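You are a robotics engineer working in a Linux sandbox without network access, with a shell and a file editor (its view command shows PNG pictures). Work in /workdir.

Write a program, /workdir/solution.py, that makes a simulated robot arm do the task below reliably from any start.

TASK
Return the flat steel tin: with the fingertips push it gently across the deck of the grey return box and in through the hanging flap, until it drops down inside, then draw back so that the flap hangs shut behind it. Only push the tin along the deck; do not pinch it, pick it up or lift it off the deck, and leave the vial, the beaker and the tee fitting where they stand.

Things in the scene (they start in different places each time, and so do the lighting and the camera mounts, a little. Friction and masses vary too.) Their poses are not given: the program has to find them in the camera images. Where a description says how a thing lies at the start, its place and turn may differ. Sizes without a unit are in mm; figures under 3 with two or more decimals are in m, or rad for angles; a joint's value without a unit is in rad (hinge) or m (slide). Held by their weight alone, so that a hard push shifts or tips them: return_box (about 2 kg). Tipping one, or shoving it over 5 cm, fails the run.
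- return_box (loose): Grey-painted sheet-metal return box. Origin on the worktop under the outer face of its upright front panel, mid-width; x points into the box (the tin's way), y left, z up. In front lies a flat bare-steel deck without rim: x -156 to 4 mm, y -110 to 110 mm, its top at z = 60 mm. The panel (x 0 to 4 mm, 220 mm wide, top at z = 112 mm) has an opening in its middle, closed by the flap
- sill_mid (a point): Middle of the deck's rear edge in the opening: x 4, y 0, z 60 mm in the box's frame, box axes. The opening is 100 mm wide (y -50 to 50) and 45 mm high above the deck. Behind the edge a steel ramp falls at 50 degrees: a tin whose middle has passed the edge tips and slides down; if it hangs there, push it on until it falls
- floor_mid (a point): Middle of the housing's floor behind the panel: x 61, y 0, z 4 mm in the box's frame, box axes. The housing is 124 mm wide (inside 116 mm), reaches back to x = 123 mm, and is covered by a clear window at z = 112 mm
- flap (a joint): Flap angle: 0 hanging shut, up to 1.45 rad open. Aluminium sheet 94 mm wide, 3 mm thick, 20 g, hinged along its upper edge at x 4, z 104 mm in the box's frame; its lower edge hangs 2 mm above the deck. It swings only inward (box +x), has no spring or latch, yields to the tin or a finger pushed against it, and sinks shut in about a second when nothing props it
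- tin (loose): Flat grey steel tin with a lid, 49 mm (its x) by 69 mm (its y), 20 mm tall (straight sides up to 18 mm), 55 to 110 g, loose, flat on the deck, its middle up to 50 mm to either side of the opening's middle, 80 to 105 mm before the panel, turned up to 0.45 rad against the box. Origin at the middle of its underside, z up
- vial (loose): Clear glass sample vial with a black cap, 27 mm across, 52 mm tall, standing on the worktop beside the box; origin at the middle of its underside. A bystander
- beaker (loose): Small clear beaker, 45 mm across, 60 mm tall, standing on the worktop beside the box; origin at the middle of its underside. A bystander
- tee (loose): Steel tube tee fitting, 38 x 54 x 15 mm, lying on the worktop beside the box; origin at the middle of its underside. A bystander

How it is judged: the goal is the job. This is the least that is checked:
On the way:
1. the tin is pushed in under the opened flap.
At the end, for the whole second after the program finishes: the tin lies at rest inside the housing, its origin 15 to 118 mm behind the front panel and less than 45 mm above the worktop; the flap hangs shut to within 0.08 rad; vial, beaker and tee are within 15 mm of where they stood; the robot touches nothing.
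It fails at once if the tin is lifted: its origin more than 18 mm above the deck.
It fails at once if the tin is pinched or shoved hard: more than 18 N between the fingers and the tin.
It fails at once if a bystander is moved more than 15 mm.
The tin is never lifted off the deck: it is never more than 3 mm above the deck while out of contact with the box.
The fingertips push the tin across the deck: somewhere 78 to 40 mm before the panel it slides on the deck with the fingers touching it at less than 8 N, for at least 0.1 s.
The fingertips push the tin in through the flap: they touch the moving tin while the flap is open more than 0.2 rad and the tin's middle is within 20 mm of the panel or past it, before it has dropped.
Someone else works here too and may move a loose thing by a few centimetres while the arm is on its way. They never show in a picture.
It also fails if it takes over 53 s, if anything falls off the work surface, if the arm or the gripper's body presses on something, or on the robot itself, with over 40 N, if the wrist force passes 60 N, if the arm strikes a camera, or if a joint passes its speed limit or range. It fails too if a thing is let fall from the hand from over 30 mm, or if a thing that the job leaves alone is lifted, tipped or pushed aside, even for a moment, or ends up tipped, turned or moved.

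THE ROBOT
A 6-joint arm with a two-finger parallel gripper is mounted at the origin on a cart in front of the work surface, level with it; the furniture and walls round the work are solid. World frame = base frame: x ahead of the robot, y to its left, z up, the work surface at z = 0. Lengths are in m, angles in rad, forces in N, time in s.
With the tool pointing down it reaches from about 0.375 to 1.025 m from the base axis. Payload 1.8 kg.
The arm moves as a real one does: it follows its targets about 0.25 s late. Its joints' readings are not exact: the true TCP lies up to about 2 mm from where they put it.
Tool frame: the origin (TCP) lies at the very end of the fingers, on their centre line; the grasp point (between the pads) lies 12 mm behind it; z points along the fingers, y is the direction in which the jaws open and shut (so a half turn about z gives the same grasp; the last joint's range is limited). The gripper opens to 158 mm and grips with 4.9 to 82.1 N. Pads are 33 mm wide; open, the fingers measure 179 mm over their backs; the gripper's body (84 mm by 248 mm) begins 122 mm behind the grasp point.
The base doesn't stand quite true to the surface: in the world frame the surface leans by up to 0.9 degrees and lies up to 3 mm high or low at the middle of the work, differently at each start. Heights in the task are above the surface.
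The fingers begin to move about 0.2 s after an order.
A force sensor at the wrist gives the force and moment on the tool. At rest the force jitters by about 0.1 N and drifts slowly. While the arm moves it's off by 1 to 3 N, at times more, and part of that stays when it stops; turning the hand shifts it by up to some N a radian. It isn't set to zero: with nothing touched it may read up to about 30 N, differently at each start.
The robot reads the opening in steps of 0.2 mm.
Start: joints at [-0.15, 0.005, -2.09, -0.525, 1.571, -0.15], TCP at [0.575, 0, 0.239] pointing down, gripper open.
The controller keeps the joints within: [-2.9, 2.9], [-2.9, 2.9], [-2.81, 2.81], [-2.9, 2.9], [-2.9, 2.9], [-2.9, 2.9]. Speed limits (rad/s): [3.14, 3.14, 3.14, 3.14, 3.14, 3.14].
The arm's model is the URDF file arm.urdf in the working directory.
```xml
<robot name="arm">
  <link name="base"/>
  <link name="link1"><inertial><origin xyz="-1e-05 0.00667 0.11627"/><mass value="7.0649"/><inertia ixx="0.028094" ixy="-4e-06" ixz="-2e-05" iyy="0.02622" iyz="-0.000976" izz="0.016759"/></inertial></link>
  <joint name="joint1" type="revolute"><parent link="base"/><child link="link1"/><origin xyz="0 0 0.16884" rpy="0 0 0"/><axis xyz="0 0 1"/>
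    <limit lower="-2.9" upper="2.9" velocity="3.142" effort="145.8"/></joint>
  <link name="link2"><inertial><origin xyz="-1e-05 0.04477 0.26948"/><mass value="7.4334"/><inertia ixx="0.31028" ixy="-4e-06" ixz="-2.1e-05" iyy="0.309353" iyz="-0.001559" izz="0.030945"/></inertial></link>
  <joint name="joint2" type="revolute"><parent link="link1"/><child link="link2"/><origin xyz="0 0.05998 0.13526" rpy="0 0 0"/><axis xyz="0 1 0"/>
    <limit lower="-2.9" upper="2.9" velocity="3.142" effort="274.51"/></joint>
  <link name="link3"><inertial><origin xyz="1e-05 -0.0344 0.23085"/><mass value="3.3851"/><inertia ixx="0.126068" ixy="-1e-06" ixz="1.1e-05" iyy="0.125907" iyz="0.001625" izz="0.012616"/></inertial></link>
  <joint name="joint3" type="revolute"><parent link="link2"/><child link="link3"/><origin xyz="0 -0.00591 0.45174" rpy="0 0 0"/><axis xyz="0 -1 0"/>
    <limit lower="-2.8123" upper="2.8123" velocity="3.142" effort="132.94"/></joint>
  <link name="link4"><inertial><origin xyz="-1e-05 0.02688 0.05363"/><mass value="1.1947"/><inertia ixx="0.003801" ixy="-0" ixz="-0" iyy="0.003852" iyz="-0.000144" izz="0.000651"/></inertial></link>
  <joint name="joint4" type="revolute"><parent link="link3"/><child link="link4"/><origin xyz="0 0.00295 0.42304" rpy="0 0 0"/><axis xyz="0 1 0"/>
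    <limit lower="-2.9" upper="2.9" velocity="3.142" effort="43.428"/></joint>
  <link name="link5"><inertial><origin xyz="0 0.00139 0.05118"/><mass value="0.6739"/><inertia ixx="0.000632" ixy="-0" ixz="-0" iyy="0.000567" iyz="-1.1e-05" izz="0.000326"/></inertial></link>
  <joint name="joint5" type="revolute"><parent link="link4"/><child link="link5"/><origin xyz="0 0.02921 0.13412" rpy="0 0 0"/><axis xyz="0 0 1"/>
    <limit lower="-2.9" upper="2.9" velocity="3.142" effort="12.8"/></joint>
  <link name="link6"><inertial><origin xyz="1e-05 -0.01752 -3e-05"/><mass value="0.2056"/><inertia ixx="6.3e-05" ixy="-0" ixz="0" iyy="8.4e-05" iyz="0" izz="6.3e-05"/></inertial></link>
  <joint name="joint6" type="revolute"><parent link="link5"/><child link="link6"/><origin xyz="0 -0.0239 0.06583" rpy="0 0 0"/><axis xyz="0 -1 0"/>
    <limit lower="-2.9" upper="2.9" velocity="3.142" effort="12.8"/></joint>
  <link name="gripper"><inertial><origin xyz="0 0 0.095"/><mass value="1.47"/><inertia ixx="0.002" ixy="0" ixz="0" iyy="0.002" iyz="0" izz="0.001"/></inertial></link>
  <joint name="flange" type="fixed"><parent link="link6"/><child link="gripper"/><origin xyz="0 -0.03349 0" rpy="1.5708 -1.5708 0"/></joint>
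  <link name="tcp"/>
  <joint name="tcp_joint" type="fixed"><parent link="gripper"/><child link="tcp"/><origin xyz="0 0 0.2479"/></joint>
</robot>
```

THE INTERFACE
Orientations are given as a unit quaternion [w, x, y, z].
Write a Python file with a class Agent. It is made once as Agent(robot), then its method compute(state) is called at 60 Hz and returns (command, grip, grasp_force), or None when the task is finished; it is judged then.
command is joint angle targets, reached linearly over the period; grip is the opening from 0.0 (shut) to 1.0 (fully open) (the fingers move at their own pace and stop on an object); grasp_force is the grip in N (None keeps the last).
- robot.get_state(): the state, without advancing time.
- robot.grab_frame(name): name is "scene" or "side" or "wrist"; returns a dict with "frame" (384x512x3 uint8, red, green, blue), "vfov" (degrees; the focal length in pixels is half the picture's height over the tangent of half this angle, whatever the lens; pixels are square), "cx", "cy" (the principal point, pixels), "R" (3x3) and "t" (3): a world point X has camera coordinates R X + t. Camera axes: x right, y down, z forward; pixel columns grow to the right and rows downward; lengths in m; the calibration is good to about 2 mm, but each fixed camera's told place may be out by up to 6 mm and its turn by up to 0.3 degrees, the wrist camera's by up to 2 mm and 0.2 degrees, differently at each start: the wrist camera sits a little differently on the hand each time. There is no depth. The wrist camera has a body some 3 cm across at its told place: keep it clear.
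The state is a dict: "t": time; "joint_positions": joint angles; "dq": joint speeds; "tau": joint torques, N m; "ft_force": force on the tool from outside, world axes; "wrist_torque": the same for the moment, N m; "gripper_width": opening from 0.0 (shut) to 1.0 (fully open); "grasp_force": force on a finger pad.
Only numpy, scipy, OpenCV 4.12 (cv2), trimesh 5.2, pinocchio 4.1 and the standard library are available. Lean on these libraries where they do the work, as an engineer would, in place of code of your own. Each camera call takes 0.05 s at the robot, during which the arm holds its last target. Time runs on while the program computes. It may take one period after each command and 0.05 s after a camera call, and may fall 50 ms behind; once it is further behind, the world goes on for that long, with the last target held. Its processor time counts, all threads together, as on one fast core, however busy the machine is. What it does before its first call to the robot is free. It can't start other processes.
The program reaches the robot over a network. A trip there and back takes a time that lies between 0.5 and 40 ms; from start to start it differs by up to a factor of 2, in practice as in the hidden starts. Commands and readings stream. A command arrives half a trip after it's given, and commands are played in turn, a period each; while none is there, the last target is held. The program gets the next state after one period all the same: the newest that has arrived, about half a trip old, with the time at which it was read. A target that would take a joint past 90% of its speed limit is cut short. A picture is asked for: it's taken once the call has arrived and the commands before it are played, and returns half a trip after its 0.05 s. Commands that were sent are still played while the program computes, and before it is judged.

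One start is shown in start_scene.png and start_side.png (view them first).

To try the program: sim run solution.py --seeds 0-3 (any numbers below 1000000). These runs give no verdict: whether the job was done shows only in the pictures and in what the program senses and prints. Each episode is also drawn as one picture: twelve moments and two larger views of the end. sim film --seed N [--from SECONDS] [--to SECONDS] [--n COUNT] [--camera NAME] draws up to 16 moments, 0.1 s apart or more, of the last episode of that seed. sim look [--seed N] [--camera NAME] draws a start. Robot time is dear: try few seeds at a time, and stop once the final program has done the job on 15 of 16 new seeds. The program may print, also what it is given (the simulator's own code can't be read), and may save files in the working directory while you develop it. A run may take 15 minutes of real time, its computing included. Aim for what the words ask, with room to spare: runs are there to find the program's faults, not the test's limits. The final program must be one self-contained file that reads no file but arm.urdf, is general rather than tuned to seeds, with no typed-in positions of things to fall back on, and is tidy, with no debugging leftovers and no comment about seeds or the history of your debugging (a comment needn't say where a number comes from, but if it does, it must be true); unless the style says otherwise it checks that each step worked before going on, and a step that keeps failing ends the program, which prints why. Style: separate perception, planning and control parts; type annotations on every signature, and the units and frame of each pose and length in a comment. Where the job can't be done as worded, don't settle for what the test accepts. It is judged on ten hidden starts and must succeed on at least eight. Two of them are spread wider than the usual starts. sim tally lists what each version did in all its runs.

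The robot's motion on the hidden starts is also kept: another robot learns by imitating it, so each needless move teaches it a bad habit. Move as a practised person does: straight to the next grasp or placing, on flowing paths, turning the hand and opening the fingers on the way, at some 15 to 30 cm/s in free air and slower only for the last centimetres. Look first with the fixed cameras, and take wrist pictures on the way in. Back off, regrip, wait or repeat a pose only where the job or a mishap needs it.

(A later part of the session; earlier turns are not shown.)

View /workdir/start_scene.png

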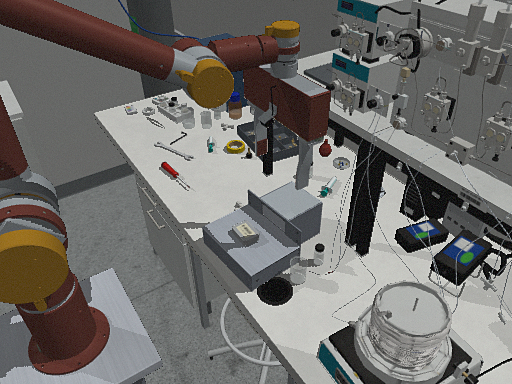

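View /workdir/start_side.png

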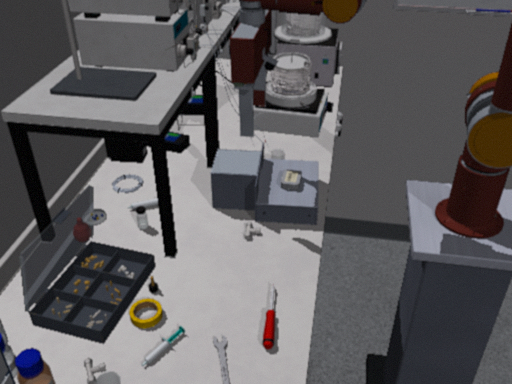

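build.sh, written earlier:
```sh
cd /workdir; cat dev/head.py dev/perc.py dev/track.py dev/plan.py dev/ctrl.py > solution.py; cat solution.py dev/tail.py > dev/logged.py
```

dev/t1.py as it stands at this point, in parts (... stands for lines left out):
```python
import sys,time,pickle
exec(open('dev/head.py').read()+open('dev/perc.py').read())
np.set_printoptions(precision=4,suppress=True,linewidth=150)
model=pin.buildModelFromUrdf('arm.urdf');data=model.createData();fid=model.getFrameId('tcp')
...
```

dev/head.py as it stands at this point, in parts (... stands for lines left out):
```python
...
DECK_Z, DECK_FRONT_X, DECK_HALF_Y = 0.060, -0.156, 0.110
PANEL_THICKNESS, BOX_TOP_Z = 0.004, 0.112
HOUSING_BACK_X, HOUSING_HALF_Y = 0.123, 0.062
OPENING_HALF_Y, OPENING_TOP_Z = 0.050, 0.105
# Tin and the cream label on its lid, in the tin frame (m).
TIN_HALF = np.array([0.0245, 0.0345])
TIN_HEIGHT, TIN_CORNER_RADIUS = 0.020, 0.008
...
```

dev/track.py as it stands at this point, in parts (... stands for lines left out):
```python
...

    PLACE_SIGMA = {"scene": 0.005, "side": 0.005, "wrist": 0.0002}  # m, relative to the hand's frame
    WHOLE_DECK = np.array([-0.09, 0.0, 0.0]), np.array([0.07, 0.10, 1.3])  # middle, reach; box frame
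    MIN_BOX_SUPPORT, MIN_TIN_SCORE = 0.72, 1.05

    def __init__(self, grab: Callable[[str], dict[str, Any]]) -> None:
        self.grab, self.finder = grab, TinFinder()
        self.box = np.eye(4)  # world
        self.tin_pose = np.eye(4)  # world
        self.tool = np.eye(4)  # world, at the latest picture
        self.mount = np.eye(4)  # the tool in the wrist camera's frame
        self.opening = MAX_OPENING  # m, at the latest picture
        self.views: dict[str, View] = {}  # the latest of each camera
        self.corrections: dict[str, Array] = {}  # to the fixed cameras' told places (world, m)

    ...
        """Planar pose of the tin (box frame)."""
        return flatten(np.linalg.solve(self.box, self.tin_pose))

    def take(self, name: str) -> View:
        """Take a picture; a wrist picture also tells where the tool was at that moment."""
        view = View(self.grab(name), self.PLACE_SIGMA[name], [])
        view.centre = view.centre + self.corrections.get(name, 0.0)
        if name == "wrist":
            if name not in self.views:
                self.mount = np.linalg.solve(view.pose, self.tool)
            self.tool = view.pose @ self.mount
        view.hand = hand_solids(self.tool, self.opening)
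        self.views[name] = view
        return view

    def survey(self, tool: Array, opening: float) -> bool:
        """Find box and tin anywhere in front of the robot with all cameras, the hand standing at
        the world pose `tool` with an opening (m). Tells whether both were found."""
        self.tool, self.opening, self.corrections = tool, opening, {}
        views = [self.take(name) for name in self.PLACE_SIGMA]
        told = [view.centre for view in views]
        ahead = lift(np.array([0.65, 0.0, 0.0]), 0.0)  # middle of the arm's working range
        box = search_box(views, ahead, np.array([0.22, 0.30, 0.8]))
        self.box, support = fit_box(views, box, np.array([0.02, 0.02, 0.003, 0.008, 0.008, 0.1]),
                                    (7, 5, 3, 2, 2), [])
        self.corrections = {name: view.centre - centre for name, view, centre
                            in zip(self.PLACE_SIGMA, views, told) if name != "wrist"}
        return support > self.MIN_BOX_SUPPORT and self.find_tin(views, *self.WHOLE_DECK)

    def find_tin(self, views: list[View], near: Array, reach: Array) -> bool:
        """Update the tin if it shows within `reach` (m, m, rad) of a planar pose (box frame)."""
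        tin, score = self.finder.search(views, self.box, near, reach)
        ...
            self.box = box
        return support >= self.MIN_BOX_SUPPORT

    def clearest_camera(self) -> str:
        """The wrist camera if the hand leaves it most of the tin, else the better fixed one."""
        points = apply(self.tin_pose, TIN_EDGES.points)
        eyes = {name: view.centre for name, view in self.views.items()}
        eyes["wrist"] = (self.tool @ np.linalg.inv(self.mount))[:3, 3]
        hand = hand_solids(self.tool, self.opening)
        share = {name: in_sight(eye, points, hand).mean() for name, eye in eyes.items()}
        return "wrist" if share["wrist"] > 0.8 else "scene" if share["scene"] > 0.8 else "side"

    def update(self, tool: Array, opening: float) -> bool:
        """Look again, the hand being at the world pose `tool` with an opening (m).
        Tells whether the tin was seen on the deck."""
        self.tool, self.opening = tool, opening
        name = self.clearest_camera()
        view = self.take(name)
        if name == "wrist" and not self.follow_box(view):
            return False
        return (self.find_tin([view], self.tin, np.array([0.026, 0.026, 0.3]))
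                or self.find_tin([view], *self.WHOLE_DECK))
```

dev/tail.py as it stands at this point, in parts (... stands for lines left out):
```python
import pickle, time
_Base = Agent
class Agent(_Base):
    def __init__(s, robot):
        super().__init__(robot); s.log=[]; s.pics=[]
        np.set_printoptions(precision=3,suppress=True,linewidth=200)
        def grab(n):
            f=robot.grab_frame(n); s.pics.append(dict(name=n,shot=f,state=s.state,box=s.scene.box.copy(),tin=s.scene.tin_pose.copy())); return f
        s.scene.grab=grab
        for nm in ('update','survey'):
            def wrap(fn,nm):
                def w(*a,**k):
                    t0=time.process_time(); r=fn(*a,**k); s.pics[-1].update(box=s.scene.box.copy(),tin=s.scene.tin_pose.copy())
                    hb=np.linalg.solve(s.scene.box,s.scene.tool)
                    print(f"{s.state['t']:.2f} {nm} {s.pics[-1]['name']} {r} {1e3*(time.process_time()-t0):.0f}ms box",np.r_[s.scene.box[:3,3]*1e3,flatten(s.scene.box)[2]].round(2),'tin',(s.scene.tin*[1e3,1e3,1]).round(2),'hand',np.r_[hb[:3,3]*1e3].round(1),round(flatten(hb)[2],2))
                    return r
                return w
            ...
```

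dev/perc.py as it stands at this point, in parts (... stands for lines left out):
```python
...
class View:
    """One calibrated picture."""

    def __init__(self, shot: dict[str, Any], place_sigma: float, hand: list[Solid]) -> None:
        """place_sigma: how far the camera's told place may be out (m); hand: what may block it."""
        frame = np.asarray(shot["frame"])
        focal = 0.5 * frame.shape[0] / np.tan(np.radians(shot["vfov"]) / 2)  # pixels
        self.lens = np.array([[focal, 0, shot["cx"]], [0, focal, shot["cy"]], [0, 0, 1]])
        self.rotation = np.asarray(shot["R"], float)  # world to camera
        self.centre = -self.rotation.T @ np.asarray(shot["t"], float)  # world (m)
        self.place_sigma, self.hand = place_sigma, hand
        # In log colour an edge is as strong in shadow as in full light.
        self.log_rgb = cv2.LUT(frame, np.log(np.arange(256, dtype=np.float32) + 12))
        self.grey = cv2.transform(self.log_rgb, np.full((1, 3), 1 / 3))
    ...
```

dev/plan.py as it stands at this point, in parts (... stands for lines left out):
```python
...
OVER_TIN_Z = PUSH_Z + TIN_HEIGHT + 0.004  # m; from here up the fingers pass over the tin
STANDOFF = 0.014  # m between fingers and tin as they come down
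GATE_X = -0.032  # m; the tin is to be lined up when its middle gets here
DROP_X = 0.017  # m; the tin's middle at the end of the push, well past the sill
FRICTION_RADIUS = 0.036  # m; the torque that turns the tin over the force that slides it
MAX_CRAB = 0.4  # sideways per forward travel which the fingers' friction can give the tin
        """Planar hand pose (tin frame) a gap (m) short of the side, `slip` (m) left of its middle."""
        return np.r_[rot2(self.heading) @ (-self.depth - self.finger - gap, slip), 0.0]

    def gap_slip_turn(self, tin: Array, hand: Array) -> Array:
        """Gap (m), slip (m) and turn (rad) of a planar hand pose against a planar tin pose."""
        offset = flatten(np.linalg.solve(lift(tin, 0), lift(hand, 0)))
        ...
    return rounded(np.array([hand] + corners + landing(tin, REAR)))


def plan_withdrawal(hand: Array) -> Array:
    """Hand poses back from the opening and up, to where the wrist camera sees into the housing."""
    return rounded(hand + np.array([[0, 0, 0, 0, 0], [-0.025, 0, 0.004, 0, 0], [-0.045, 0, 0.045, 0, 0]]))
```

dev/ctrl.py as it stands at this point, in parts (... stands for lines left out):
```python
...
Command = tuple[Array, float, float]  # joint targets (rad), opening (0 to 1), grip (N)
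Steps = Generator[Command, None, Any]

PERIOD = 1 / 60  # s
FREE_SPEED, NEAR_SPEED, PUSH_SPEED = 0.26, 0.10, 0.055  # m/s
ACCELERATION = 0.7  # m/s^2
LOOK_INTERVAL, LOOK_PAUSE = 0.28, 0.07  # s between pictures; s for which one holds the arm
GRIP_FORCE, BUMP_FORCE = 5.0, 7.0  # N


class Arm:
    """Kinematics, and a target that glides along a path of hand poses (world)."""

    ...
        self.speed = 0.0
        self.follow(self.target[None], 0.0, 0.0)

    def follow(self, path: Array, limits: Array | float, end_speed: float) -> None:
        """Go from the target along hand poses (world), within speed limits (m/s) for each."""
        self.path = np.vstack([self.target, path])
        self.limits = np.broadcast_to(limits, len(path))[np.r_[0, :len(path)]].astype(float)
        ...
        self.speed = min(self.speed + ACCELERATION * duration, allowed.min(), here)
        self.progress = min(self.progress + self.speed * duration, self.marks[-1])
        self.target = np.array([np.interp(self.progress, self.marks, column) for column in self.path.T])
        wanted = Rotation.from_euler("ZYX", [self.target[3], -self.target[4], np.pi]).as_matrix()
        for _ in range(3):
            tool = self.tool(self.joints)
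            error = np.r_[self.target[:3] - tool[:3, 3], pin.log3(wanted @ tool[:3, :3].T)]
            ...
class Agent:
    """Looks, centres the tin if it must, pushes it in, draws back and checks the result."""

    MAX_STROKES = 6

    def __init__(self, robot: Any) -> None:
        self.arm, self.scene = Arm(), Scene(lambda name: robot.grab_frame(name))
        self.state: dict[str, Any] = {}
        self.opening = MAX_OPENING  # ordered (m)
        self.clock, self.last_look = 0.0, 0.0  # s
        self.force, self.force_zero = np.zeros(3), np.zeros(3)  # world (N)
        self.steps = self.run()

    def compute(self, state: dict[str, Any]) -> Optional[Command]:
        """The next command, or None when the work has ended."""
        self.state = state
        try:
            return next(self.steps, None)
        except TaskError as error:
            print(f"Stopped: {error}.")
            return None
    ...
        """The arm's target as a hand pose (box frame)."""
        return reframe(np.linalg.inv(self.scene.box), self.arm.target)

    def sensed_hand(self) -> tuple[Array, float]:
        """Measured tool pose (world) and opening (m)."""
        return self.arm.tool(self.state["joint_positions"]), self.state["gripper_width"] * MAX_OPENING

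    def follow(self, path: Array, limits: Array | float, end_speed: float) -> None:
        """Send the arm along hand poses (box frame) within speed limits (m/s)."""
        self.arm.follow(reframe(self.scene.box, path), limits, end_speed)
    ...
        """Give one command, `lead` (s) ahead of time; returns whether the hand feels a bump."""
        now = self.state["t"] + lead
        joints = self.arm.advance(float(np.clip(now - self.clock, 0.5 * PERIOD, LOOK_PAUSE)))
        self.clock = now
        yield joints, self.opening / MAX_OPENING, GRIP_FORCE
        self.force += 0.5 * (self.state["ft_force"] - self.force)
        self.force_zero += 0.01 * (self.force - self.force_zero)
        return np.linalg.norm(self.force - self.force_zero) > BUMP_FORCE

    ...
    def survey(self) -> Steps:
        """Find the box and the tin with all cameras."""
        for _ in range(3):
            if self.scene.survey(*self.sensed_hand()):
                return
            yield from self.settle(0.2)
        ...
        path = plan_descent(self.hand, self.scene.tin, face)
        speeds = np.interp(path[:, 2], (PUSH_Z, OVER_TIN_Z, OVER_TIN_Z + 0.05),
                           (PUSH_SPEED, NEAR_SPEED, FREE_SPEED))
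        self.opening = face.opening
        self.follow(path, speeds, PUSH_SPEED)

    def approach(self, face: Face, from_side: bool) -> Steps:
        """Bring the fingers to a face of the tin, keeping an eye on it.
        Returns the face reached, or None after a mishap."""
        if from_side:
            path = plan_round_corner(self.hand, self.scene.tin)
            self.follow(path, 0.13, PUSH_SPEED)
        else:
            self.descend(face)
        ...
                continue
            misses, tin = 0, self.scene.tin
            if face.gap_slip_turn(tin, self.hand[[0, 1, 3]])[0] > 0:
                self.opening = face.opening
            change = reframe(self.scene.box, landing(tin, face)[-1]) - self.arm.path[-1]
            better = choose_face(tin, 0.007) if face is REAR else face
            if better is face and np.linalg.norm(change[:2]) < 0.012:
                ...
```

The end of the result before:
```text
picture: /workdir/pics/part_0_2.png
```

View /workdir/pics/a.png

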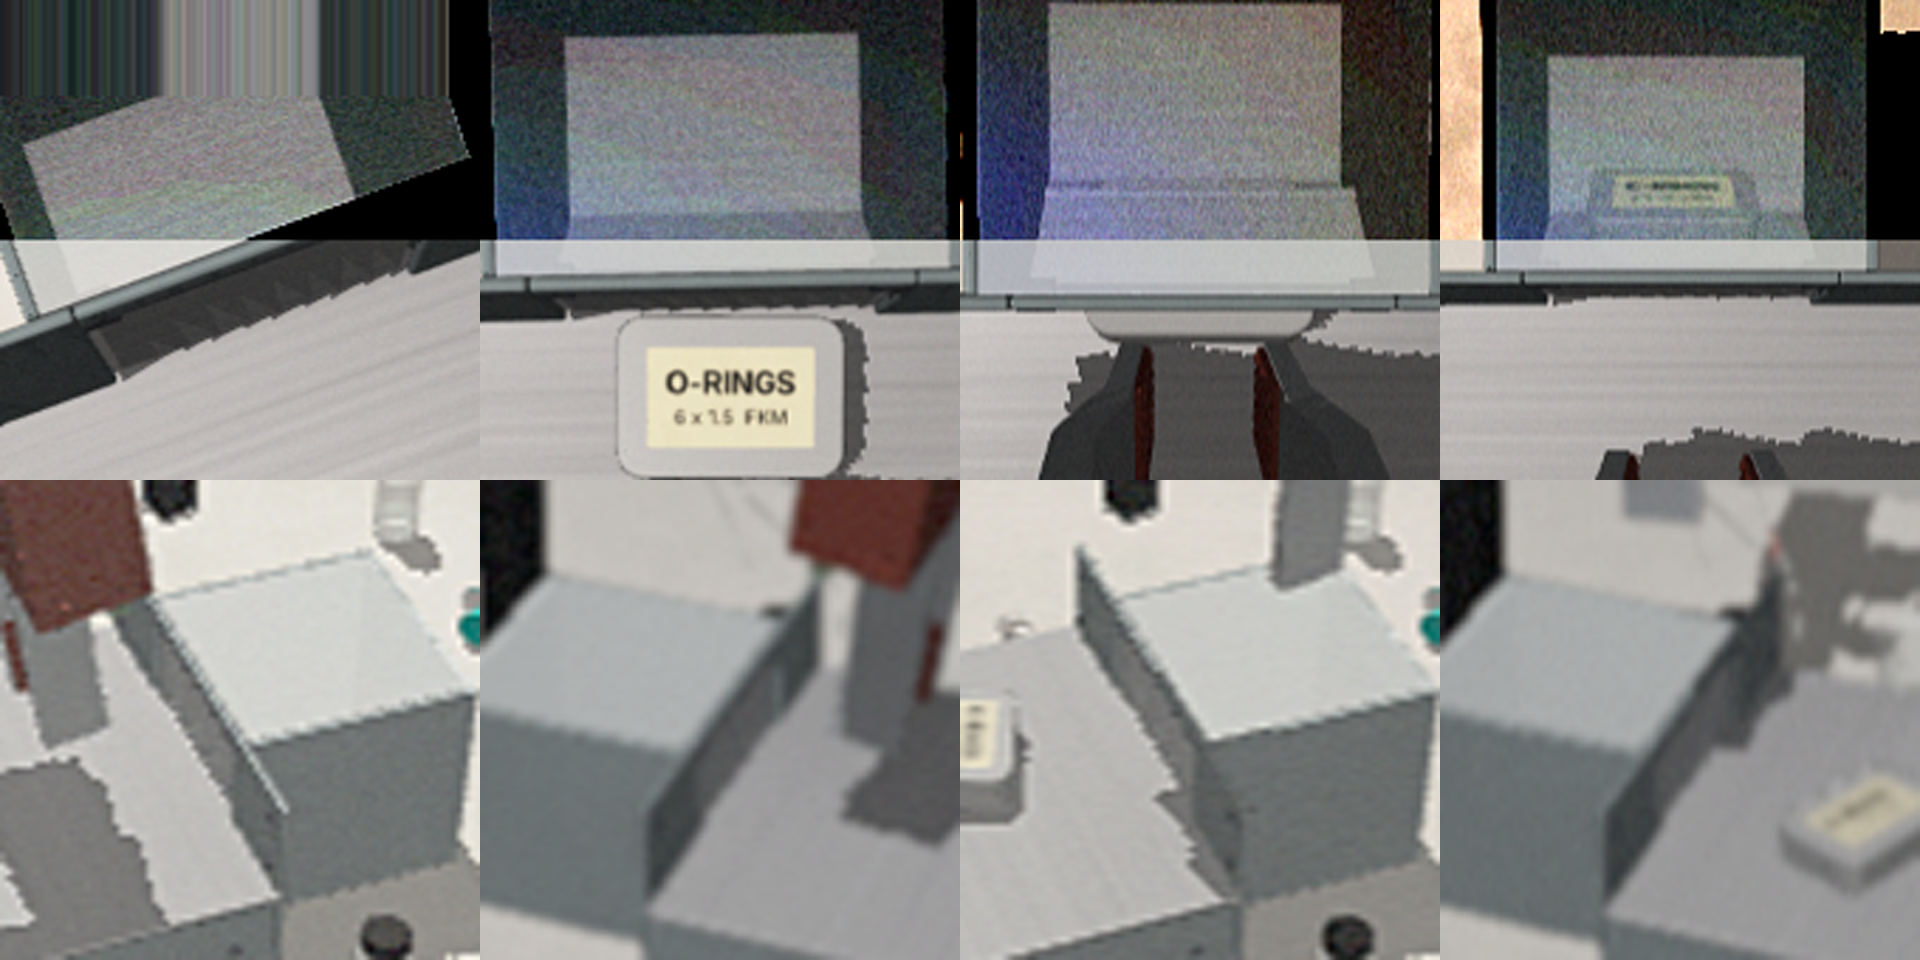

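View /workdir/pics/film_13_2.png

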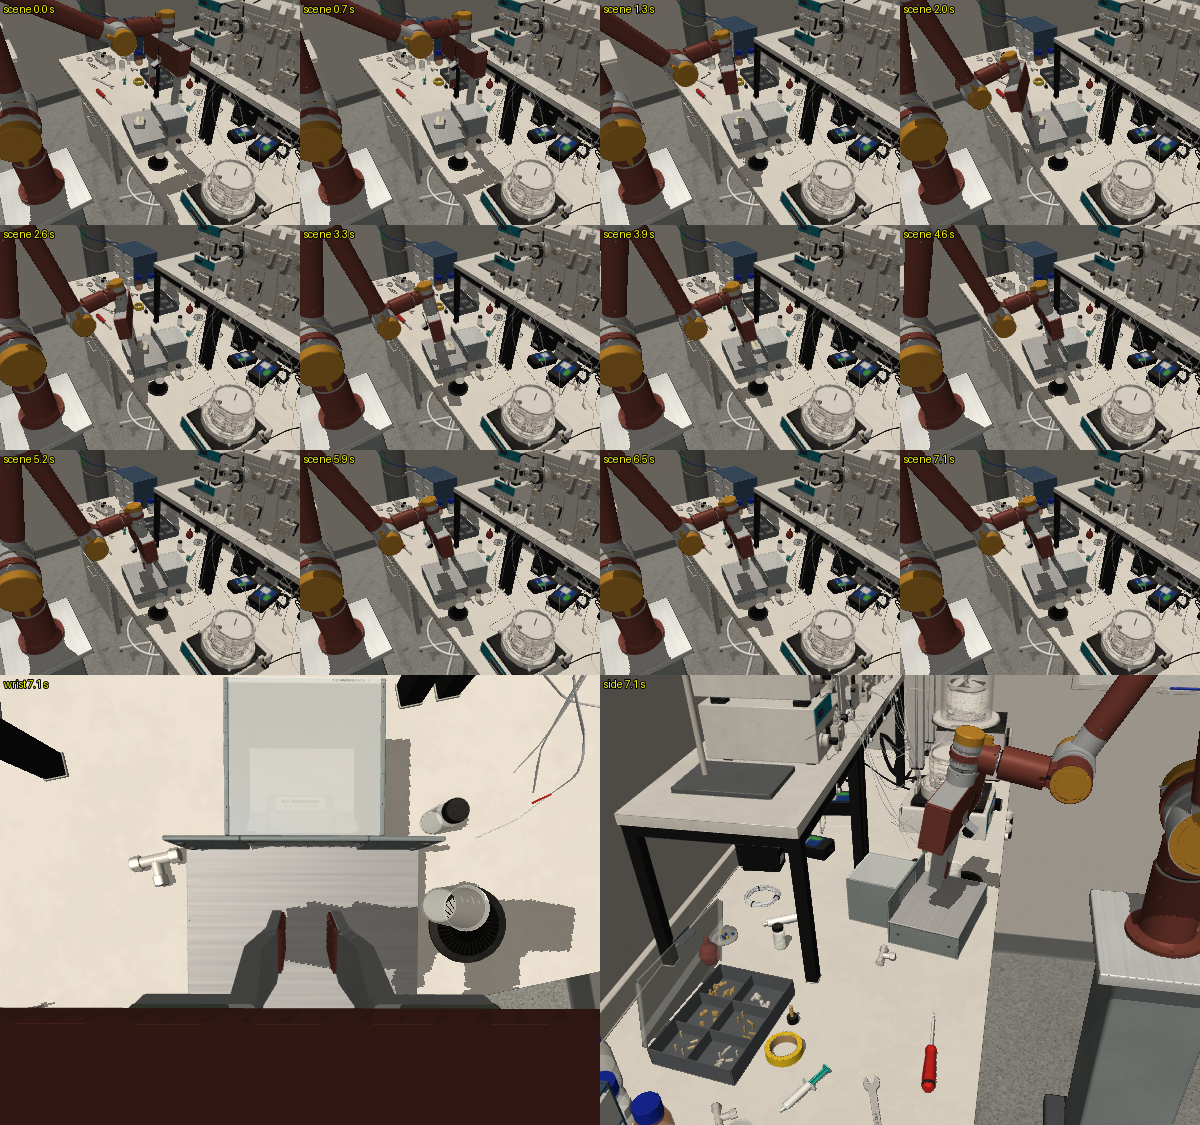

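```bash
cd /workdir; python - <<'E'
def cut(s,a,b,new):
    i=s.index(a); j=s.index(b,i) if b else len(s); return s[:i]+new+s[j:]
h=open('dev/head.py').read()
h=h.replace("OPENING_HALF_Y, OPENING_TOP_Z = 0.050, 0.105\n","OPENING_HALF_Y, FLOOR_Z, RAMP_SLOPE = 0.050, 0.004, np.radians(50)\nFLAP_HINGE_Z, FLAP_LENGTH, FLAP_HALF_Y = 0.104, 0.042, 0.047\n")
open('dev/head.py','w').write(h)
s=open('dev/perc.py').read()
s+='''def fallen_tin_score(view: View, box: Array) -> float:
    """How well (up to 1) the faint picture through the window matches the label of a tin that has
    come down on the floor, lying flat or leaning on the ramp, for a box pose (world)."""
    cell, half, best = 0.001, np.array([36, 52]), 0.0
    axes = np.meshgrid(np.arange(-19, 20) * cell, np.arange(-30, 31) * cell, indexing="ij")
    foot = PANEL_THICKNESS + (DECK_Z - FLOOR_Z) / np.tan(RAMP_SLOPE)  # box x (m)
    for lean in np.linspace(0, RAMP_SLOPE, 4):
        rise = 2 * TIN_HALF[0] * np.sin(lean)
        rear = np.array([foot - rise / np.tan(RAMP_SLOPE), 0, FLOOR_Z + rise, 0, lean, 0])
        lid = nudge(nudge(box, rear), np.array([TIN_HALF[0], 0, TIN_HEIGHT, 0, 0, 0]))
        flat = view.rectify(view.log_rgb, lid, -half * cell, 2 * half + 1, cell)
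        flat = cv2.transform(flat, np.array([[0.6, 1.0, -1.6], [1 / 3, 1 / 3, 1 / 3]]))
        flat = np.clip(cv2.GaussianBlur(flat, None, 1.5) - cv2.GaussianBlur(flat, None, 12), -0.03, 0.03)
        for yaw in (-0.2, -0.1, 0.0, 0.1, 0.2):
            spot = np.abs(np.stack(axes, axis=-1) @ rot2(yaw))
            label, ink = np.all(spot < LABEL_HALF, axis=-1), np.all(spot < PRINT_HALF, axis=-1)
            template = np.dstack([label - 0.2 * ink, 0.8 * label - 0.9 * ink]).astype(np.float32)
            best = max(best, float(cv2.matchTemplate(flat, template, cv2.TM_CCOEFF_NORMED).max()))
    return best


'''
open('dev/perc.py','w').write(s)

s=open('dev/track.py').read()
s=s.replace("MIN_BOX_SUPPORT, MIN_TIN_SCORE = 0.72, 1.05","MIN_BOX_SUPPORT, MIN_TIN_SCORE, MIN_FALLEN_SCORE = 0.72, 1.05, 0.5")
s=cut(s,'    def clearest_camera',None,'''    def clearest_camera(self) -> str:
        """The first camera to which the hand leaves most of the tin, the wrist camera for choice."""
        points = apply(self.tin_pose, TIN_EDGES.points)
        hand = hand_solids(self.tool, self.opening)
        eyes = {"wrist": (self.tool @ np.linalg.inv(self.mount))[:3, 3], **self.fixed_eyes}
        return next((name for name, eye in eyes.items() if in_sight(eye, points, hand).mean() > 0.8), "wrist")

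    def follow_tin(self, view: View) -> bool:
        """Update the tin from a picture, searching the whole deck if it has been moved."""
        return (self.find_tin([view], self.tin, np.array([0.026, 0.026, 0.3]))
                or self.find_tin([view], *self.WHOLE_DECK))

    def look_closely(self) -> bool:
        """Update box and tin from a wrist picture. Tells whether both were seen."""
        view = self.take("wrist")
        return self.follow_box(view) and self.follow_tin(view)

    def look(self) -> bool:
        """Update the scene with the clearest camera. Tells whether the tin was seen."""
        name, before = self.clearest_camera(), self.tin_pose
        if name == "wrist":
            return self.look_closely()
        if not self.follow_tin(self.take(name)):
            return False
        if np.linalg.norm((self.tin_pose - before)[:2, 3]) < 0.012:
            self.tin_pose = before  # within what a fixed camera can be out by
            return True
        return self.follow_box(self.take("wrist"))

    def tin_has_fallen(self) -> bool:
        """Whether a wrist picture shows the tin down in the housing."""
        view = self.take("wrist")
        self.follow_box(view)
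        return fallen_tin_score(view, self.box) > self.MIN_FALLEN_SCORE


''')
s=cut(s,'    def __init__','    @property','''    def __init__(self, grab: Callable[[str], dict[str, Any]]) -> None:
        self.grab, self.finder = grab, TinFinder()
        self.box, self.tin_pose, self.tool = np.eye(4), np.eye(4), np.eye(4)  # world
        self.opening = MAX_OPENING  # of the gripper (m)
        self.mount: Optional[Array] = None  # the tool's pose in the wrist camera's frame
        self.fixed_eyes: dict[str, Array] = {}  # the fixed cameras' corrected places (world, m)

''')
s=cut(s,'    def take','    def find_tin','''    def take(self, name: str) -> View:
        """Take a picture; a wrist picture also tells where the tool was at that moment."""
        view = View(self.grab(name), self.PLACE_SIGMA[name])
        if name == "wrist":
            if self.mount is None:
                self.mount = np.linalg.solve(view.pose, self.tool)
            self.tool = view.pose @ self.mount
        view.centre = self.fixed_eyes.get(name, view.centre)
        view.hand = hand_solids(self.tool, self.opening)
        return view

    def survey(self) -> bool:
        """Find box and tin anywhere in front of the robot with all cameras, the hand standing still.
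        Tells whether both were found."""
        views = {name: self.take(name) for name in self.PLACE_SIGMA}
        everything = list(views.values())
        ahead = lift(np.array([0.65, 0.0, 0.0]), 0.0)  # about the middle of the arm's reach (world)
        box = search_box(everything, ahead, np.array([0.22, 0.30, 0.8]))
        box, support = fit_box(everything, box, np.array([0.02, 0.02, 0.003, 0.008, 0.008, 0.1]),
                               (7, 5, 3, 2, 2), [])
        if support < self.MIN_BOX_SUPPORT:
            return False
        self.box = box
        self.fixed_eyes = {name: view.centre for name, view in views.items() if name != "wrist"}
        return self.find_tin(everything, *self.WHOLE_DECK)

''')
open('dev/track.py','w').write(s)
s=open('dev/perc.py').read()
s=s.replace('''place_sigma: float, hand: list[Solid]) -> None:
        """place_sigma: how far the camera's told place may be out (m); hand: what may block it."""''','''place_sigma: float) -> None:
        """place_sigma: how far the camera's told place may be out (m)."""''').replace("        self.place_sigma, self.hand = place_sigma, hand\n","        self.place_sigma = place_sigma\n        self.hand: list[Solid] = []  # parts of the robot that may block the picture\n")
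open('dev/perc.py','w').write(s)
for f in('t1','show','t7'):
    s=open(f'dev/{f}.py').read().replace(",0,[])",",0)");open(f'dev/{f}.py','w').write(s)

s=open('dev/plan.py').read()
s=s.replace("DROP_X = 0.017","DROP_X = 0.019")
s=cut(s,'def plan_withdrawal',None,'''def plan_withdrawal(hand: Array) -> Array:
    """Hand poses back from the opening and up, to where the wrist camera sees into the housing."""
    return rounded(np.array([hand, [-0.050, hand[1], hand[2] + 0.004, hand[3], hand[4]],
                             [-0.080, hand[1], DECK_Z + 0.050, hand[3], TILT]]))


def plan_deep_push(hand: Array) -> Array:
    """Hand poses that reach over the sill after a hanging tin, the fingers slanting under the panel."""
    slant = 2 * TILT
    z = DECK_Z + TIP_CLEARANCE + FINGER_HALF_WIDTH * np.sin(slant)
    end = PANEL_THICKNESS - FINGER_HALF_WIDTH * np.cos(slant)
    return rounded(np.array([hand] + [[x, 0, z, 0, slant] for x in (-0.065, -0.05, end)]))


def plan_escape(hand: Array, tin: Array) -> Array:
    """Hand poses away from the tin and up above the box, never nearer to the panel."""
    away = (hand[:2] - tin[:2]) / np.linalg.norm(hand[:2] - tin[:2])
    clear = hand + np.array([0.008 * min(away[0], 0), 0.008 * away[1], 0.005, 0, 0])
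    return rounded(np.array([hand, clear, np.r_[clear[:2], max(clear[2], BOX_TOP_Z + 0.02), clear[3:]]]))


''')
open('dev/plan.py','w').write(s)

s=open('dev/ctrl.py').read()
s=s.replace('''        wanted = Rotation.from_euler("ZYX", [self.target[3], -self.target[4], np.pi]).as_matrix()
''','''        # Tilt draws the wrist towards the base, so close in the elbow's range allows less of it.
        tilt = min(self.target[4], (np.hypot(*self.target[:2]) - UPRIGHT_RADIUS) / TILT_LEVER)
        wanted = Rotation.from_euler("ZYX", [self.target[3], -tilt, np.pi]).as_matrix()
''')
s=s.replace("GRIP_FORCE, BUMP_FORCE = 5.0, 7.0  # N\n","GRIP_FORCE, BUMP_FORCE = 5.0, 7.0  # N\nUPRIGHT_RADIUS, TILT_LEVER = 0.385, 0.40  # m from the base axis; m more per rad of tilt\nFLAP_TIME = 1.6  # s from the end of the push until the flap has surely sunk shut\n")
s=s.replace('''        self.opening = MAX_OPENING  # ordered (m)
''','''        self.opening, self.next_opening = MAX_OPENING, MAX_OPENING  # m, ordered now and next
        self.open_within = 0.0  # m of path left at which the next opening is ordered
''')
s=s.replace('''        self.state = state
        try:''','''        self.state = state
        self.scene.tool = self.arm.tool(state["joint_positions"])
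        self.scene.opening = state["gripper_width"] * MAX_OPENING
        try:''')
s=cut(s,'    def sensed_hand','    def follow(self, path: Array, limits: Array | float, end_speed: float) -> None:\n        """Send','')
s=s.replace('''        self.clock = now
''','''        self.clock = now
        if self.arm.remaining <= self.open_within:
            self.opening = self.next_opening
''')
s=s.replace("self.scene.survey(*self.sensed_hand())","self.scene.survey()")
s=s.replace('''        self.opening = face.opening
        self.follow(path, speeds, PUSH_SPEED)
''','''        self.follow(path, speeds, PUSH_SPEED)
        self.next_opening, self.open_within = face.opening, np.inf

    def round_corner(self) -> None:
        """Send the fingers from a side of the tin to its rear; they open once they are behind it."""
        self.follow(plan_round_corner(self.hand, self.scene.tin), ROUNDING_SPEED, PUSH_SPEED)
        self.next_opening, self.open_within = REAR.opening, 0.06
''')
s=s.replace("FREE_SPEED, NEAR_SPEED, PUSH_SPEED = 0.26, 0.10, 0.055","FREE_SPEED, ROUNDING_SPEED, NEAR_SPEED, PUSH_SPEED = 0.26, 0.15, 0.10, 0.06")
s=cut(s,'    def approach',None,'''    def approach(self, face: Face) -> Steps:
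        """Watch the tin while the fingers travel to a face of it, and follow it if it is moved.
        Returns the face reached."""
        misses = 0
        while (event := (yield from self.glide())) == "look":
            misses = 0 if self.scene.look() else misses + 1
            if misses > (1 if self.hand[2] > OVER_TIN_Z + 0.05 else 0):
                raise Mishap("lost sight of the tin on the way to it")
            tin = self.scene.tin
            change = reframe(self.scene.box, landing(tin, face)[-1]) - self.arm.path[-1]
            still_good = face is not REAR or choose_face(tin, 0.7 * JAMB_ROOM) is REAR
            if still_good and np.linalg.norm(change[:2]) < 0.012:
                self.arm.bend(change)
            else:
                face = choose_face(tin, JAMB_ROOM)
                self.descend(face)
        if event == "bump":
            raise Mishap("the fingers bumped into something on the way to the tin")
        return face

    def push(self, face: Face) -> Steps:
        """Push the tin on a face to the end of the stroke, steering by wrist pictures."""
        slip, misses = 0.0, 0
        while True:
            tin, hand = self.scene.tin, self.hand[[0, 1, 3]]
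            if face.gap_slip_turn(tin, hand)[0] < 0:
                # The target runs ahead of the arm: plan from where it will have put the tin.
                tin = face.tin_at(hand, slip)
            slide = plan_slide(tin, face)
            if face is REAR and tin[0] < GATE_X and jamb_clearance(slide) < 0.3 * JAMB_ROOM:
                raise Mishap("the tin would strike the panel")
            self.follow(np.array([hand_at(pose, face.hand_offset(0, slip)) for pose in slide[1:]]),
                        PUSH_SPEED, 0.0)
            event = yield from self.glide(looking=face is not REAR or tin[0] < GATE_X)
            if event == "end":
                self.scene.tin_pose = self.scene.box @ lift(slide[-1], DECK_Z)
                return
            if event == "bump":
                if face is REAR and face.tin_at(self.hand[[0, 1, 3]], slip)[0] > -TIN_HALF[0] / 2:
                    return  # the tin is in the opening; the check that follows tells how it lies
                raise Mishap("the tin ran into something")
            misses = 0 if self.scene.look_closely() else misses + 1
            if misses > 1:
                raise Mishap("lost sight of the tin while pushing it")
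            if not misses:
                seen_hand = flatten(np.linalg.solve(self.scene.box, self.scene.tool))
                gap, seen_slip, turn = face.gap_slip_turn(self.scene.tin, seen_hand)
                self.note(face, gap, seen_slip, turn, slide)
                if gap < 0.003:
                    slip = seen_slip
                if gap > 2 * STANDOFF or gap < -0.010 or abs(slip) > 0.014 or abs(turn) > 0.4:
                    raise Mishap("the tin has got away from the fingers")

    def note(self, *a): pass

    def push_in(self) -> Steps:
        """Push the tin over the sill, first centring it from the side if it lies too far out."""
        face = choose_face(self.scene.tin, JAMB_ROOM)
        self.descend(face)
        for _ in range(self.MAX_TRIES):
            face = yield from self.approach(face)
            yield from self.push(face)
            if face is REAR:
                return
            face, self.last_look = REAR, self.state["t"]  # the next look finds the tin at rest
            self.round_corner()
        raise Mishap("the tin does not line up with the opening")

    def withdraw(self) -> Steps:
        """Draw back and let the flap sink shut. Tells whether the tin lies down in the housing."""
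        yield from self.settle(ARM_LAG / 2)
        shut_by = self.state["t"] + FLAP_TIME
        self.follow(plan_withdrawal(self.hand), ROUNDING_SPEED, 0.0)
        yield from self.settle(0.0)
        while self.state["t"] < shut_by:
            self.scene.take("wrist")
            yield from self.settle(0.1)
        return self.scene.tin_has_fallen()

    def finish(self) -> Steps:
        """Draw back and make sure that the tin has fallen, pushing it on if it hangs."""
        if (yield from self.withdraw()):
            return
        if self.scene.look_closely():
            raise Mishap("the tin is still on the deck")
        raise TaskError("dev: not seen inside")
        self.follow(plan_deep_push(self.hand), PUSH_SPEED, 0.0)
        yield from self.glide(looking=False)
        if not (yield from self.withdraw()):
            raise TaskError("the tin does not show in the housing even after a second push")

    def run(self) -> Steps:
        """The whole job; after a mishap the hand backs off, and it starts over from a fresh look."""
        self.arm.stop_at(self.state["joint_positions"])
        self.force, self.force_zero = np.array(self.state["ft_force"]), np.array(self.state["ft_force"])
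        for _ in range(self.MAX_TRIES):
            yield from self.survey()
            try:
                yield from self.push_in()
                yield from self.finish()
                print("Done: the tin lies in the housing and the hand has drawn back.")
                return
            except Mishap as mishap:
                print(f"Backing off: {mishap}.")
                self.arm.stop_at(self.state["joint_positions"])
                self.follow(plan_escape(self.hand, self.scene.tin), NEAR_SPEED, 0.0)
                yield from self.settle(2 * ARM_LAG)
        raise TaskError(f"{self.MAX_TRIES} tries have ended in mishaps")
''')
s=s.replace("MAX_STROKES = 6","MAX_TRIES = 4").replace("PERIOD = 1 / 60  # s","PERIOD, ARM_LAG = 1 / 60, 0.25  # s")
s=s.replace('''            if self.scene.survey():
                return
''','''            if self.scene.survey():
                self.last_look = self.state["t"] + LOOK_INTERVAL  # state["t"] is from before the survey
                return
''')
s=s.replace('''class Arm:''','''class Mishap(Exception):
    """A step has gone wrong in a way that a fresh start can mend; the message says how."""


class Arm:''')
open('dev/ctrl.py','w').write(s)
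s=open('dev/plan.py').read()
s=s.replace('''    def gap_slip_turn''','''    def tin_at(self, hand: Array, slip: float) -> Array:
        """Planar pose of a tin that lies flush against a planar hand pose, with a slip (m)."""
        return flatten(lift(hand, 0) @ np.linalg.inv(lift(self.hand_offset(0.0, slip), 0)))

    def gap_slip_turn''').replace("GATE_X =","JAMB_ROOM = 0.010  # m wanted between the tin and either side of the opening\nGATE_X =",1)
open('dev/plan.py','w').write(s)
s=open('dev/tail.py').read()
s=s.replace("('update','survey')","('look','look_closely','survey','tin_has_fallen')").replace("                    return r\n","                    if nm=='tin_has_fallen': print('       fallen',[round(fallen_tin_score(View(p['shot'],0),s.scene.box),2) for p in s.pics if p['name']=='wrist'])\n                    return r\n").replace("                    print(f\"{s.state","                    if not(nm=='look' and s.pics[-1]['name']=='wrist' and s.pics[-2]['state'] is not s.state): print(f\"{s.state")
open('dev/tail.py','w').write(s)
E
sh dev/build.sh; sim run dev/logged.py --seeds 0,3,6,9 || true
```

```text
seed 0: ran (9.37 s, 0.79 s of it while the program computed)
  peaks (forces smoothed over 0.04 s; joint_speed as a share of its limit): {'wrist_N': 3.21, 'joint_speed': 0.32}
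  printed:
    0.00 survey wrist True 239ms box [556.9   44.38   1.2   -0.24] tin [-84.68  41.38   0.21] hand [ 20.2 -38.2 228.7] 0.24
    0.58 look_closely wrist True 20ms box [556.84  44.3    1.17  -0.24] tin [-84.62  41.5    0.21] hand [ 19.5 -38.1 227.7] 0.23
    0.88 look scene True 17ms box [556.84  44.3    1.17  -0.24] tin [-84.62  41.5    0.21] hand [ -3.4 -10.8 211.1] 0.23
    1.19 look scene True 12ms box [556.84  44.3    1.17  -0.24] tin [-84.62  41.5    0.21] hand [-48.4  44.5 177. ] 0.22
    1.49 look scene True 15ms box [556.84  44.3    1.17  -0.24] tin [-84.62  41.5    0.21] hand [-82.8  86.2 131. ] 0.22
    1.79 look_closely wrist True 15ms box [558.52  44.01   0.86  -0.24] tin [-85.05  40.82   0.21] hand [-96.7  98.7  90.7] 0.22
    2.09 look_closely wrist True 15ms box [558.57  43.9    0.87  -0.24] tin [-84.94  40.92   0.21] hand [-97.5  96.9  72.6] 0.21
           face -1.6 gap 11.4 slip -0.5 turn 0.003 room 42.0
    2.40 look_closely wrist True 14ms box [558.43  43.95   0.88  -0.24] tin [-84.28  35.21   0.15] hand [-89.5  81.5  70.2] 0.14
           face -1.6 gap 0.6 slip 1.6 turn -0.005 room 42.0
    2.70 look_closely wrist True 14ms box [558.32  44.01   0.78  -0.24] tin [-80.26  18.2    0.06] hand [-81.3  64.8  70.1] 0.05
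           face -1.6 gap 0.6 slip 1.6 turn -0.003 room 42.0
    3.10 look scene True 12ms box [558.32  44.01   0.78  -0.24] tin [-81.33  -0.     0.01] hand [-82.6  50.1  70.6] 0.01
    3.40 look_closely wrist True 17ms box [558.33  44.44   0.74  -0.24] tin [-81.49   2.67   0.03] hand [-121.7   52.9   71.5] 0.02
    3.71 look_closely wrist True 17ms box [558.18  44.7    1.03  -0.24] tin [-81.48   2.58   0.02] hand [-137.6   21.7   74.3] 0.03
    4.01 look_closely wrist True 19ms box [558.07  44.61   1.19  -0.24] tin [-81.46   2.65   0.03] hand [-128.     4.1   70.5] 0.02
           face 0.0 gap 5.8 slip 2.7 turn -0.004 room 15.5
    4.31 look_closely wrist True 16ms box [558.06  44.57   1.14  -0.24] tin [-73.33   1.9   -0.  ] hand [-111.7    2.7   68. ] -0.0
           face 0.0 gap -2.3 slip 0.7 turn -0.000 room 15.5
    4.61 look_closely wrist True 18ms box [558.04  44.49   1.21  -0.24] tin [-50.99   1.3   -0.02] hand [-89.3   2.6  71. ] -0.02
           face 0.0 gap -2.4 slip 0.7 turn -0.002 room 15.5
    4.92 look_closely wrist True 17ms box [557.94  44.33   1.36  -0.24] tin [-32.56   0.13  -0.  ] hand [-70.9   0.8  69.6] -0.0
           face 0.0 gap -2.4 slip 0.6 turn -0.001 room 15.5
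    7.35 tin_has_fallen wrist False 24ms box [557.99  44.62   1.37  -0.24] tin [19.03 -0.29  0.  ] hand [-79.7   0.3 110.5] 0.0
           fallen [0.24, 0.25, 0.26, 0.28, 0.28, 0.28, 0.27, 0.28, 0.28, 0.24, 0.28, 0.26, 0.31, 0.3, 0.24, 0.31, 0.36, 0.31, 0.34, 0.32, 0.32, 0.31]
    7.35 look_closely wrist False 97ms box [557.99  44.63   1.4   -0.24] tin [19.03 -0.29 -0.  ] hand [-79.7   0.3 110.5] 0.0
    Stopped: dev: not seen inside.
    saved 5
seed 3: ran (7.88 s, 0.7 s of it while the program computed)
  peaks (forces smoothed over 0.04 s; joint_speed as a share of its limit): {'wrist_N': 2.47, 'joint_speed': 0.27}
  printed:
    0.00 survey wrist True 233ms box [560.77  57.5   -2.06   0.04] tin [-102.53   -6.97   -0.3 ] hand [ 13.3 -58.2 238.8] -0.04
    0.58 look_closely wrist True 16ms box [560.79  57.54  -2.09   0.04] tin [-102.39   -7.05   -0.3 ] hand [ 12.9 -58.3 240. ] -0.05
    0.88 look_closely wrist True 17ms box [560.65  57.67  -2.55   0.04] tin [-102.44   -6.84   -0.3 ] hand [-19.8 -46.8 224.3] -0.1
    1.18 look scene True 12ms box [560.65  57.67  -2.55   0.04] tin [-102.44   -6.84   -0.3 ] hand [-77.7 -21.2 189.9] -0.19
    1.48 look_closely wrist True 16ms box [561.34  58.07  -2.78   0.04] tin [-102.86   -7.05   -0.3 ] hand [-129.6   -0.8  141.5] -0.27
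    1.78 look_closely wrist True 17ms box [561.39  58.22  -3.03   0.04] tin [-103.07   -7.24   -0.3 ] hand [-147.1    5.6   98.7] -0.3
    2.09 look_closely wrist True 17ms box [561.47  58.18  -3.13   0.04] tin [-103.02   -7.21   -0.3 ] hand [-144.7    6.1   76.6] -0.29
           face 0.0 gap 3.0 slip 0.3 turn 0.013 room 15.5
    2.40 look_closely wrist True 16ms box [561.42  57.94  -3.1    0.04] tin [-93.64  -8.37  -0.17] hand [-132.7    0.4   73.7] -0.18
           face 0.0 gap -0.7 slip 1.9 turn -0.002 room 15.5
    2.71 look_closely wrist True 18ms box [561.57  57.84  -3.06   0.04] tin [-81.54  -9.37  -0.03] hand [-121.3   -6.3   72.3] -0.03
           face 0.0 gap -0.9 slip 1.8 turn 0.000 room 15.5
    3.02 look_closely wrist True 16ms box [561.57  57.68  -2.91   0.04] tin [-66.05  -7.07   0.08] hand [-105.9   -8.2   70.9] 0.07
           face 0.0 gap -0.9 slip 1.9 turn -0.001 room 15.5
    3.33 look_closely wrist True 16ms box [561.59  57.53  -2.88   0.04] tin [-45.95  -5.83   0.07] hand [-85.8  -6.7  70.9] 0.07
           face 0.0 gap -0.9 slip 2.0 turn -0.004 room 15.5
    3.63 look_closely wrist True 12ms box [561.59  57.46  -2.97   0.04] tin [-29.79  -1.99   0.01] hand [-69.6  -0.3  69.6] 0.01
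           face 0.0 gap -1.0 slip 2.0 turn 0.005 room 15.5
    6.03 tin_has_fallen wrist True 22ms box [561.62  57.76  -3.03   0.04] tin [18.96 -0.28  0.  ] hand [-80.1   1.5 109.9] 0.0
           fallen [0.22, 0.21, 0.22, 0.35, 0.29, 0.19, 0.21, 0.27, 0.4, 0.35, 0.33, 0.66, 0.68, 0.68, 0.65, 0.72, 0.7, 0.71, 0.71, 0.69, 0.69]
    Done: the tin lies in the housing and the hand has drawn back.
    saved 4
seed 6: ran (7.09 s, 0.69 s of it while the program computed)
  peaks (forces smoothed over 0.04 s; joint_speed as a share of its limit): {'wrist_N': 2.5, 'joint_speed': 0.43}
  printed:
    0.00 survey wrist True 247ms box [614.96 -11.66   3.46  -0.06] tin [-80.06  13.07  -0.15] hand [-47.7  10.4 228.4] 0.06
    0.59 look_closely wrist True 16ms box [614.78 -11.57   3.6   -0.06] tin [-79.63  12.83  -0.15] hand [-48.7  10.2 227.6] 0.06
    0.90 look_closely wrist True 17ms box [615.04 -11.72   3.02  -0.06] tin [-80.22  13.07  -0.15] hand [-77.6  13.7 199.8] -0.01
    1.21 look_closely wrist True 13ms box [615.09 -11.53   2.94  -0.06] tin [-80.56  12.96  -0.15] hand [-117.2   17.6  142.7] -0.11
    1.51 look_closely wrist True 14ms box [615.06 -11.69   2.61  -0.06] tin [-80.52  13.02  -0.15] hand [-132.    19.3   96.3] -0.15
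    1.81 look_closely wrist True 15ms box [615.03 -11.72   2.52  -0.06] tin [-80.51  12.89  -0.15] hand [-131.8   19.1   72.7] -0.15
           face 0.0 gap 10.9 slip -1.5 turn -0.005 room 15.5
    2.11 look_closely wrist True 15ms box [614.99 -11.86   2.57  -0.06] tin [-74.1   12.13  -0.16] hand [-113.1   17.8   70.1] -0.16
           face 0.0 gap -1.3 slip -0.7 turn -0.001 room 15.5
    2.41 look_closely wrist True 13ms box [615.09 -12.05   2.41  -0.06] tin [-56.82   9.91  -0.13] hand [-96.   14.4  69.6] -0.13
           face 0.0 gap -1.3 slip -0.7 turn -0.003 room 15.5
    2.71 look_closely wrist True 18ms box [615.24 -12.25   2.22  -0.06] tin [-41.36   3.94  -0.06] hand [-80.7   5.3  69.3] -0.06
           face 0.0 gap -1.4 slip -0.8 turn -0.001 room 15.5
    5.27 tin_has_fallen wrist True 24ms box [615.29 -12.06   2.18  -0.06] tin [18.95 -0.18  0.  ] hand [-80.   -1.3 110. ] 0.0
           fallen [0.22, 0.25, 0.21, 0.23, 0.29, 0.3, 0.28, 0.21, 0.23, 0.75, 0.74, 0.76, 0.75, 0.76, 0.75, 0.75, 0.74, 0.75]
    Done: the tin lies in the housing and the hand has drawn back.
    saved 3
seed 9: ran (9.38 s, 0.78 s of it while the program computed)
  peaks (forces smoothed over 0.04 s; joint_speed as a share of its limit): {'wrist_N': 2.8, 'joint_speed': 0.32}
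  printed:
    0.00 survey wrist True 256ms box [585.16  54.3   -0.78   0.14] tin [-87.17  41.77   0.38] hand [-21.9 -52.7 234.6] -0.14
    0.59 look_closely wrist True 18ms box [585.02  54.18  -0.86   0.14] tin [-87.01  41.77   0.38] hand [-21.6 -52.7 234.8] -0.14
    0.90 look scene True 13ms box [585.02  54.18  -0.86   0.14] tin [-87.01  41.77   0.38] hand [-38.5 -23.1 217.5] -0.04
    1.21 look scene True 13ms box [585.02  54.18  -0.86   0.14] tin [-87.01  41.77   0.38] hand [-71.   35.6 180. ] 0.16
    1.52 look scene True 14ms box [585.02  54.18  -0.86   0.14] tin [-87.01  41.77   0.38] hand [-96.1  80.6 131.2] 0.32
    1.82 look scene True 16ms box [585.02  54.18  -0.86   0.14] tin [-87.01  41.77   0.38] hand [-104.2   94.    91.3] 0.37
    2.12 look_closely wrist True 15ms box [586.37  54.73  -1.15   0.14] tin [-87.52  41.28   0.38] hand [-105.2   92.    72.7] 0.37
           face -1.6 gap 7.7 slip 2.5 turn -0.015 room 42.0
    2.42 look_closely wrist True 15ms box [586.33  54.42  -1.2    0.14] tin [-85.48  35.95   0.27] hand [-97.4  81.6  68.6] 0.26
           face -1.6 gap 1.2 slip 0.5 turn -0.007 room 42.0
    2.73 look_closely wrist True 17ms box [586.04  54.31  -1.1    0.14] tin [-80.99  23.12   0.13] hand [-86.5  69.9  68.5] 0.13
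           face -1.6 gap 1.1 slip 0.6 turn -0.004 room 42.0
    3.21 look scene True 15ms box [586.04  54.31  -1.1    0.14] tin [-77.96  -0.     0.03] hand [-80.   49.6  69.4] 0.03
    3.52 look_closely wrist True 16ms box [585.06  54.64  -0.84   0.14] tin [-77.94   2.11   0.04] hand [-115.8   55.    71.5] 0.03
    3.82 look_closely wrist True 17ms box [585.79  54.44  -1.1    0.14] tin [-78.04   2.08   0.04] hand [-133.9   22.7   74.7] 0.04
    4.12 look_closely wrist True 18ms box [586.02  54.81  -0.89   0.14] tin [-78.     2.03   0.04] hand [-127.6    3.2   69. ] 0.03
           face 0.0 gap 8.8 slip 3.0 turn -0.003 room 15.5
    4.42 look_closely wrist True 17ms box [585.77  54.72  -0.81   0.14] tin [-65.25  -0.41   0.  ] hand [-105.2   -0.7   70.2] 0.0
           face 0.0 gap -0.8 slip -0.2 turn -0.002 room 15.5
    4.73 look_closely wrist True 15ms box [585.77  54.63  -0.8    0.14] tin [-46.81   0.8   -0.01] hand [-86.6   0.9  69. ] -0.01
           face 0.0 gap -0.9 slip -0.2 turn -0.001 room 15.5
    7.43 tin_has_fallen wrist False 26ms box [585.68  54.69  -0.83   0.14] tin [19.07 -0.07 -0.  ] hand [-80.   -0.4 110. ] -0.0
           fallen [0.27, 0.3, 0.33, 0.27, 0.28, 0.27, 0.24, 0.24, 0.23, 0.27, 0.29, 0.31, 0.28, 0.31, 0.3, 0.31, 0.31, 0.31, 0.3, 0.31]
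    7.43 look_closely wrist False 105ms box [585.62  54.69  -0.87   0.14] tin [19.12 -0.06  0.  ] hand [-79.9  -0.4 110. ] -0.0
    Stopped: dev: not seen inside.
    saved 6
seed 0 drawn, picture: /workdir/pics/film_18_0.png
seed 3 drawn, picture: /workdir/pics/film_18_3.png
seed 6 drawn, picture: /workdir/pics/film_18_6.png
seed 9 drawn, picture: /workdir/pics/film_18_9.png
4 run
```

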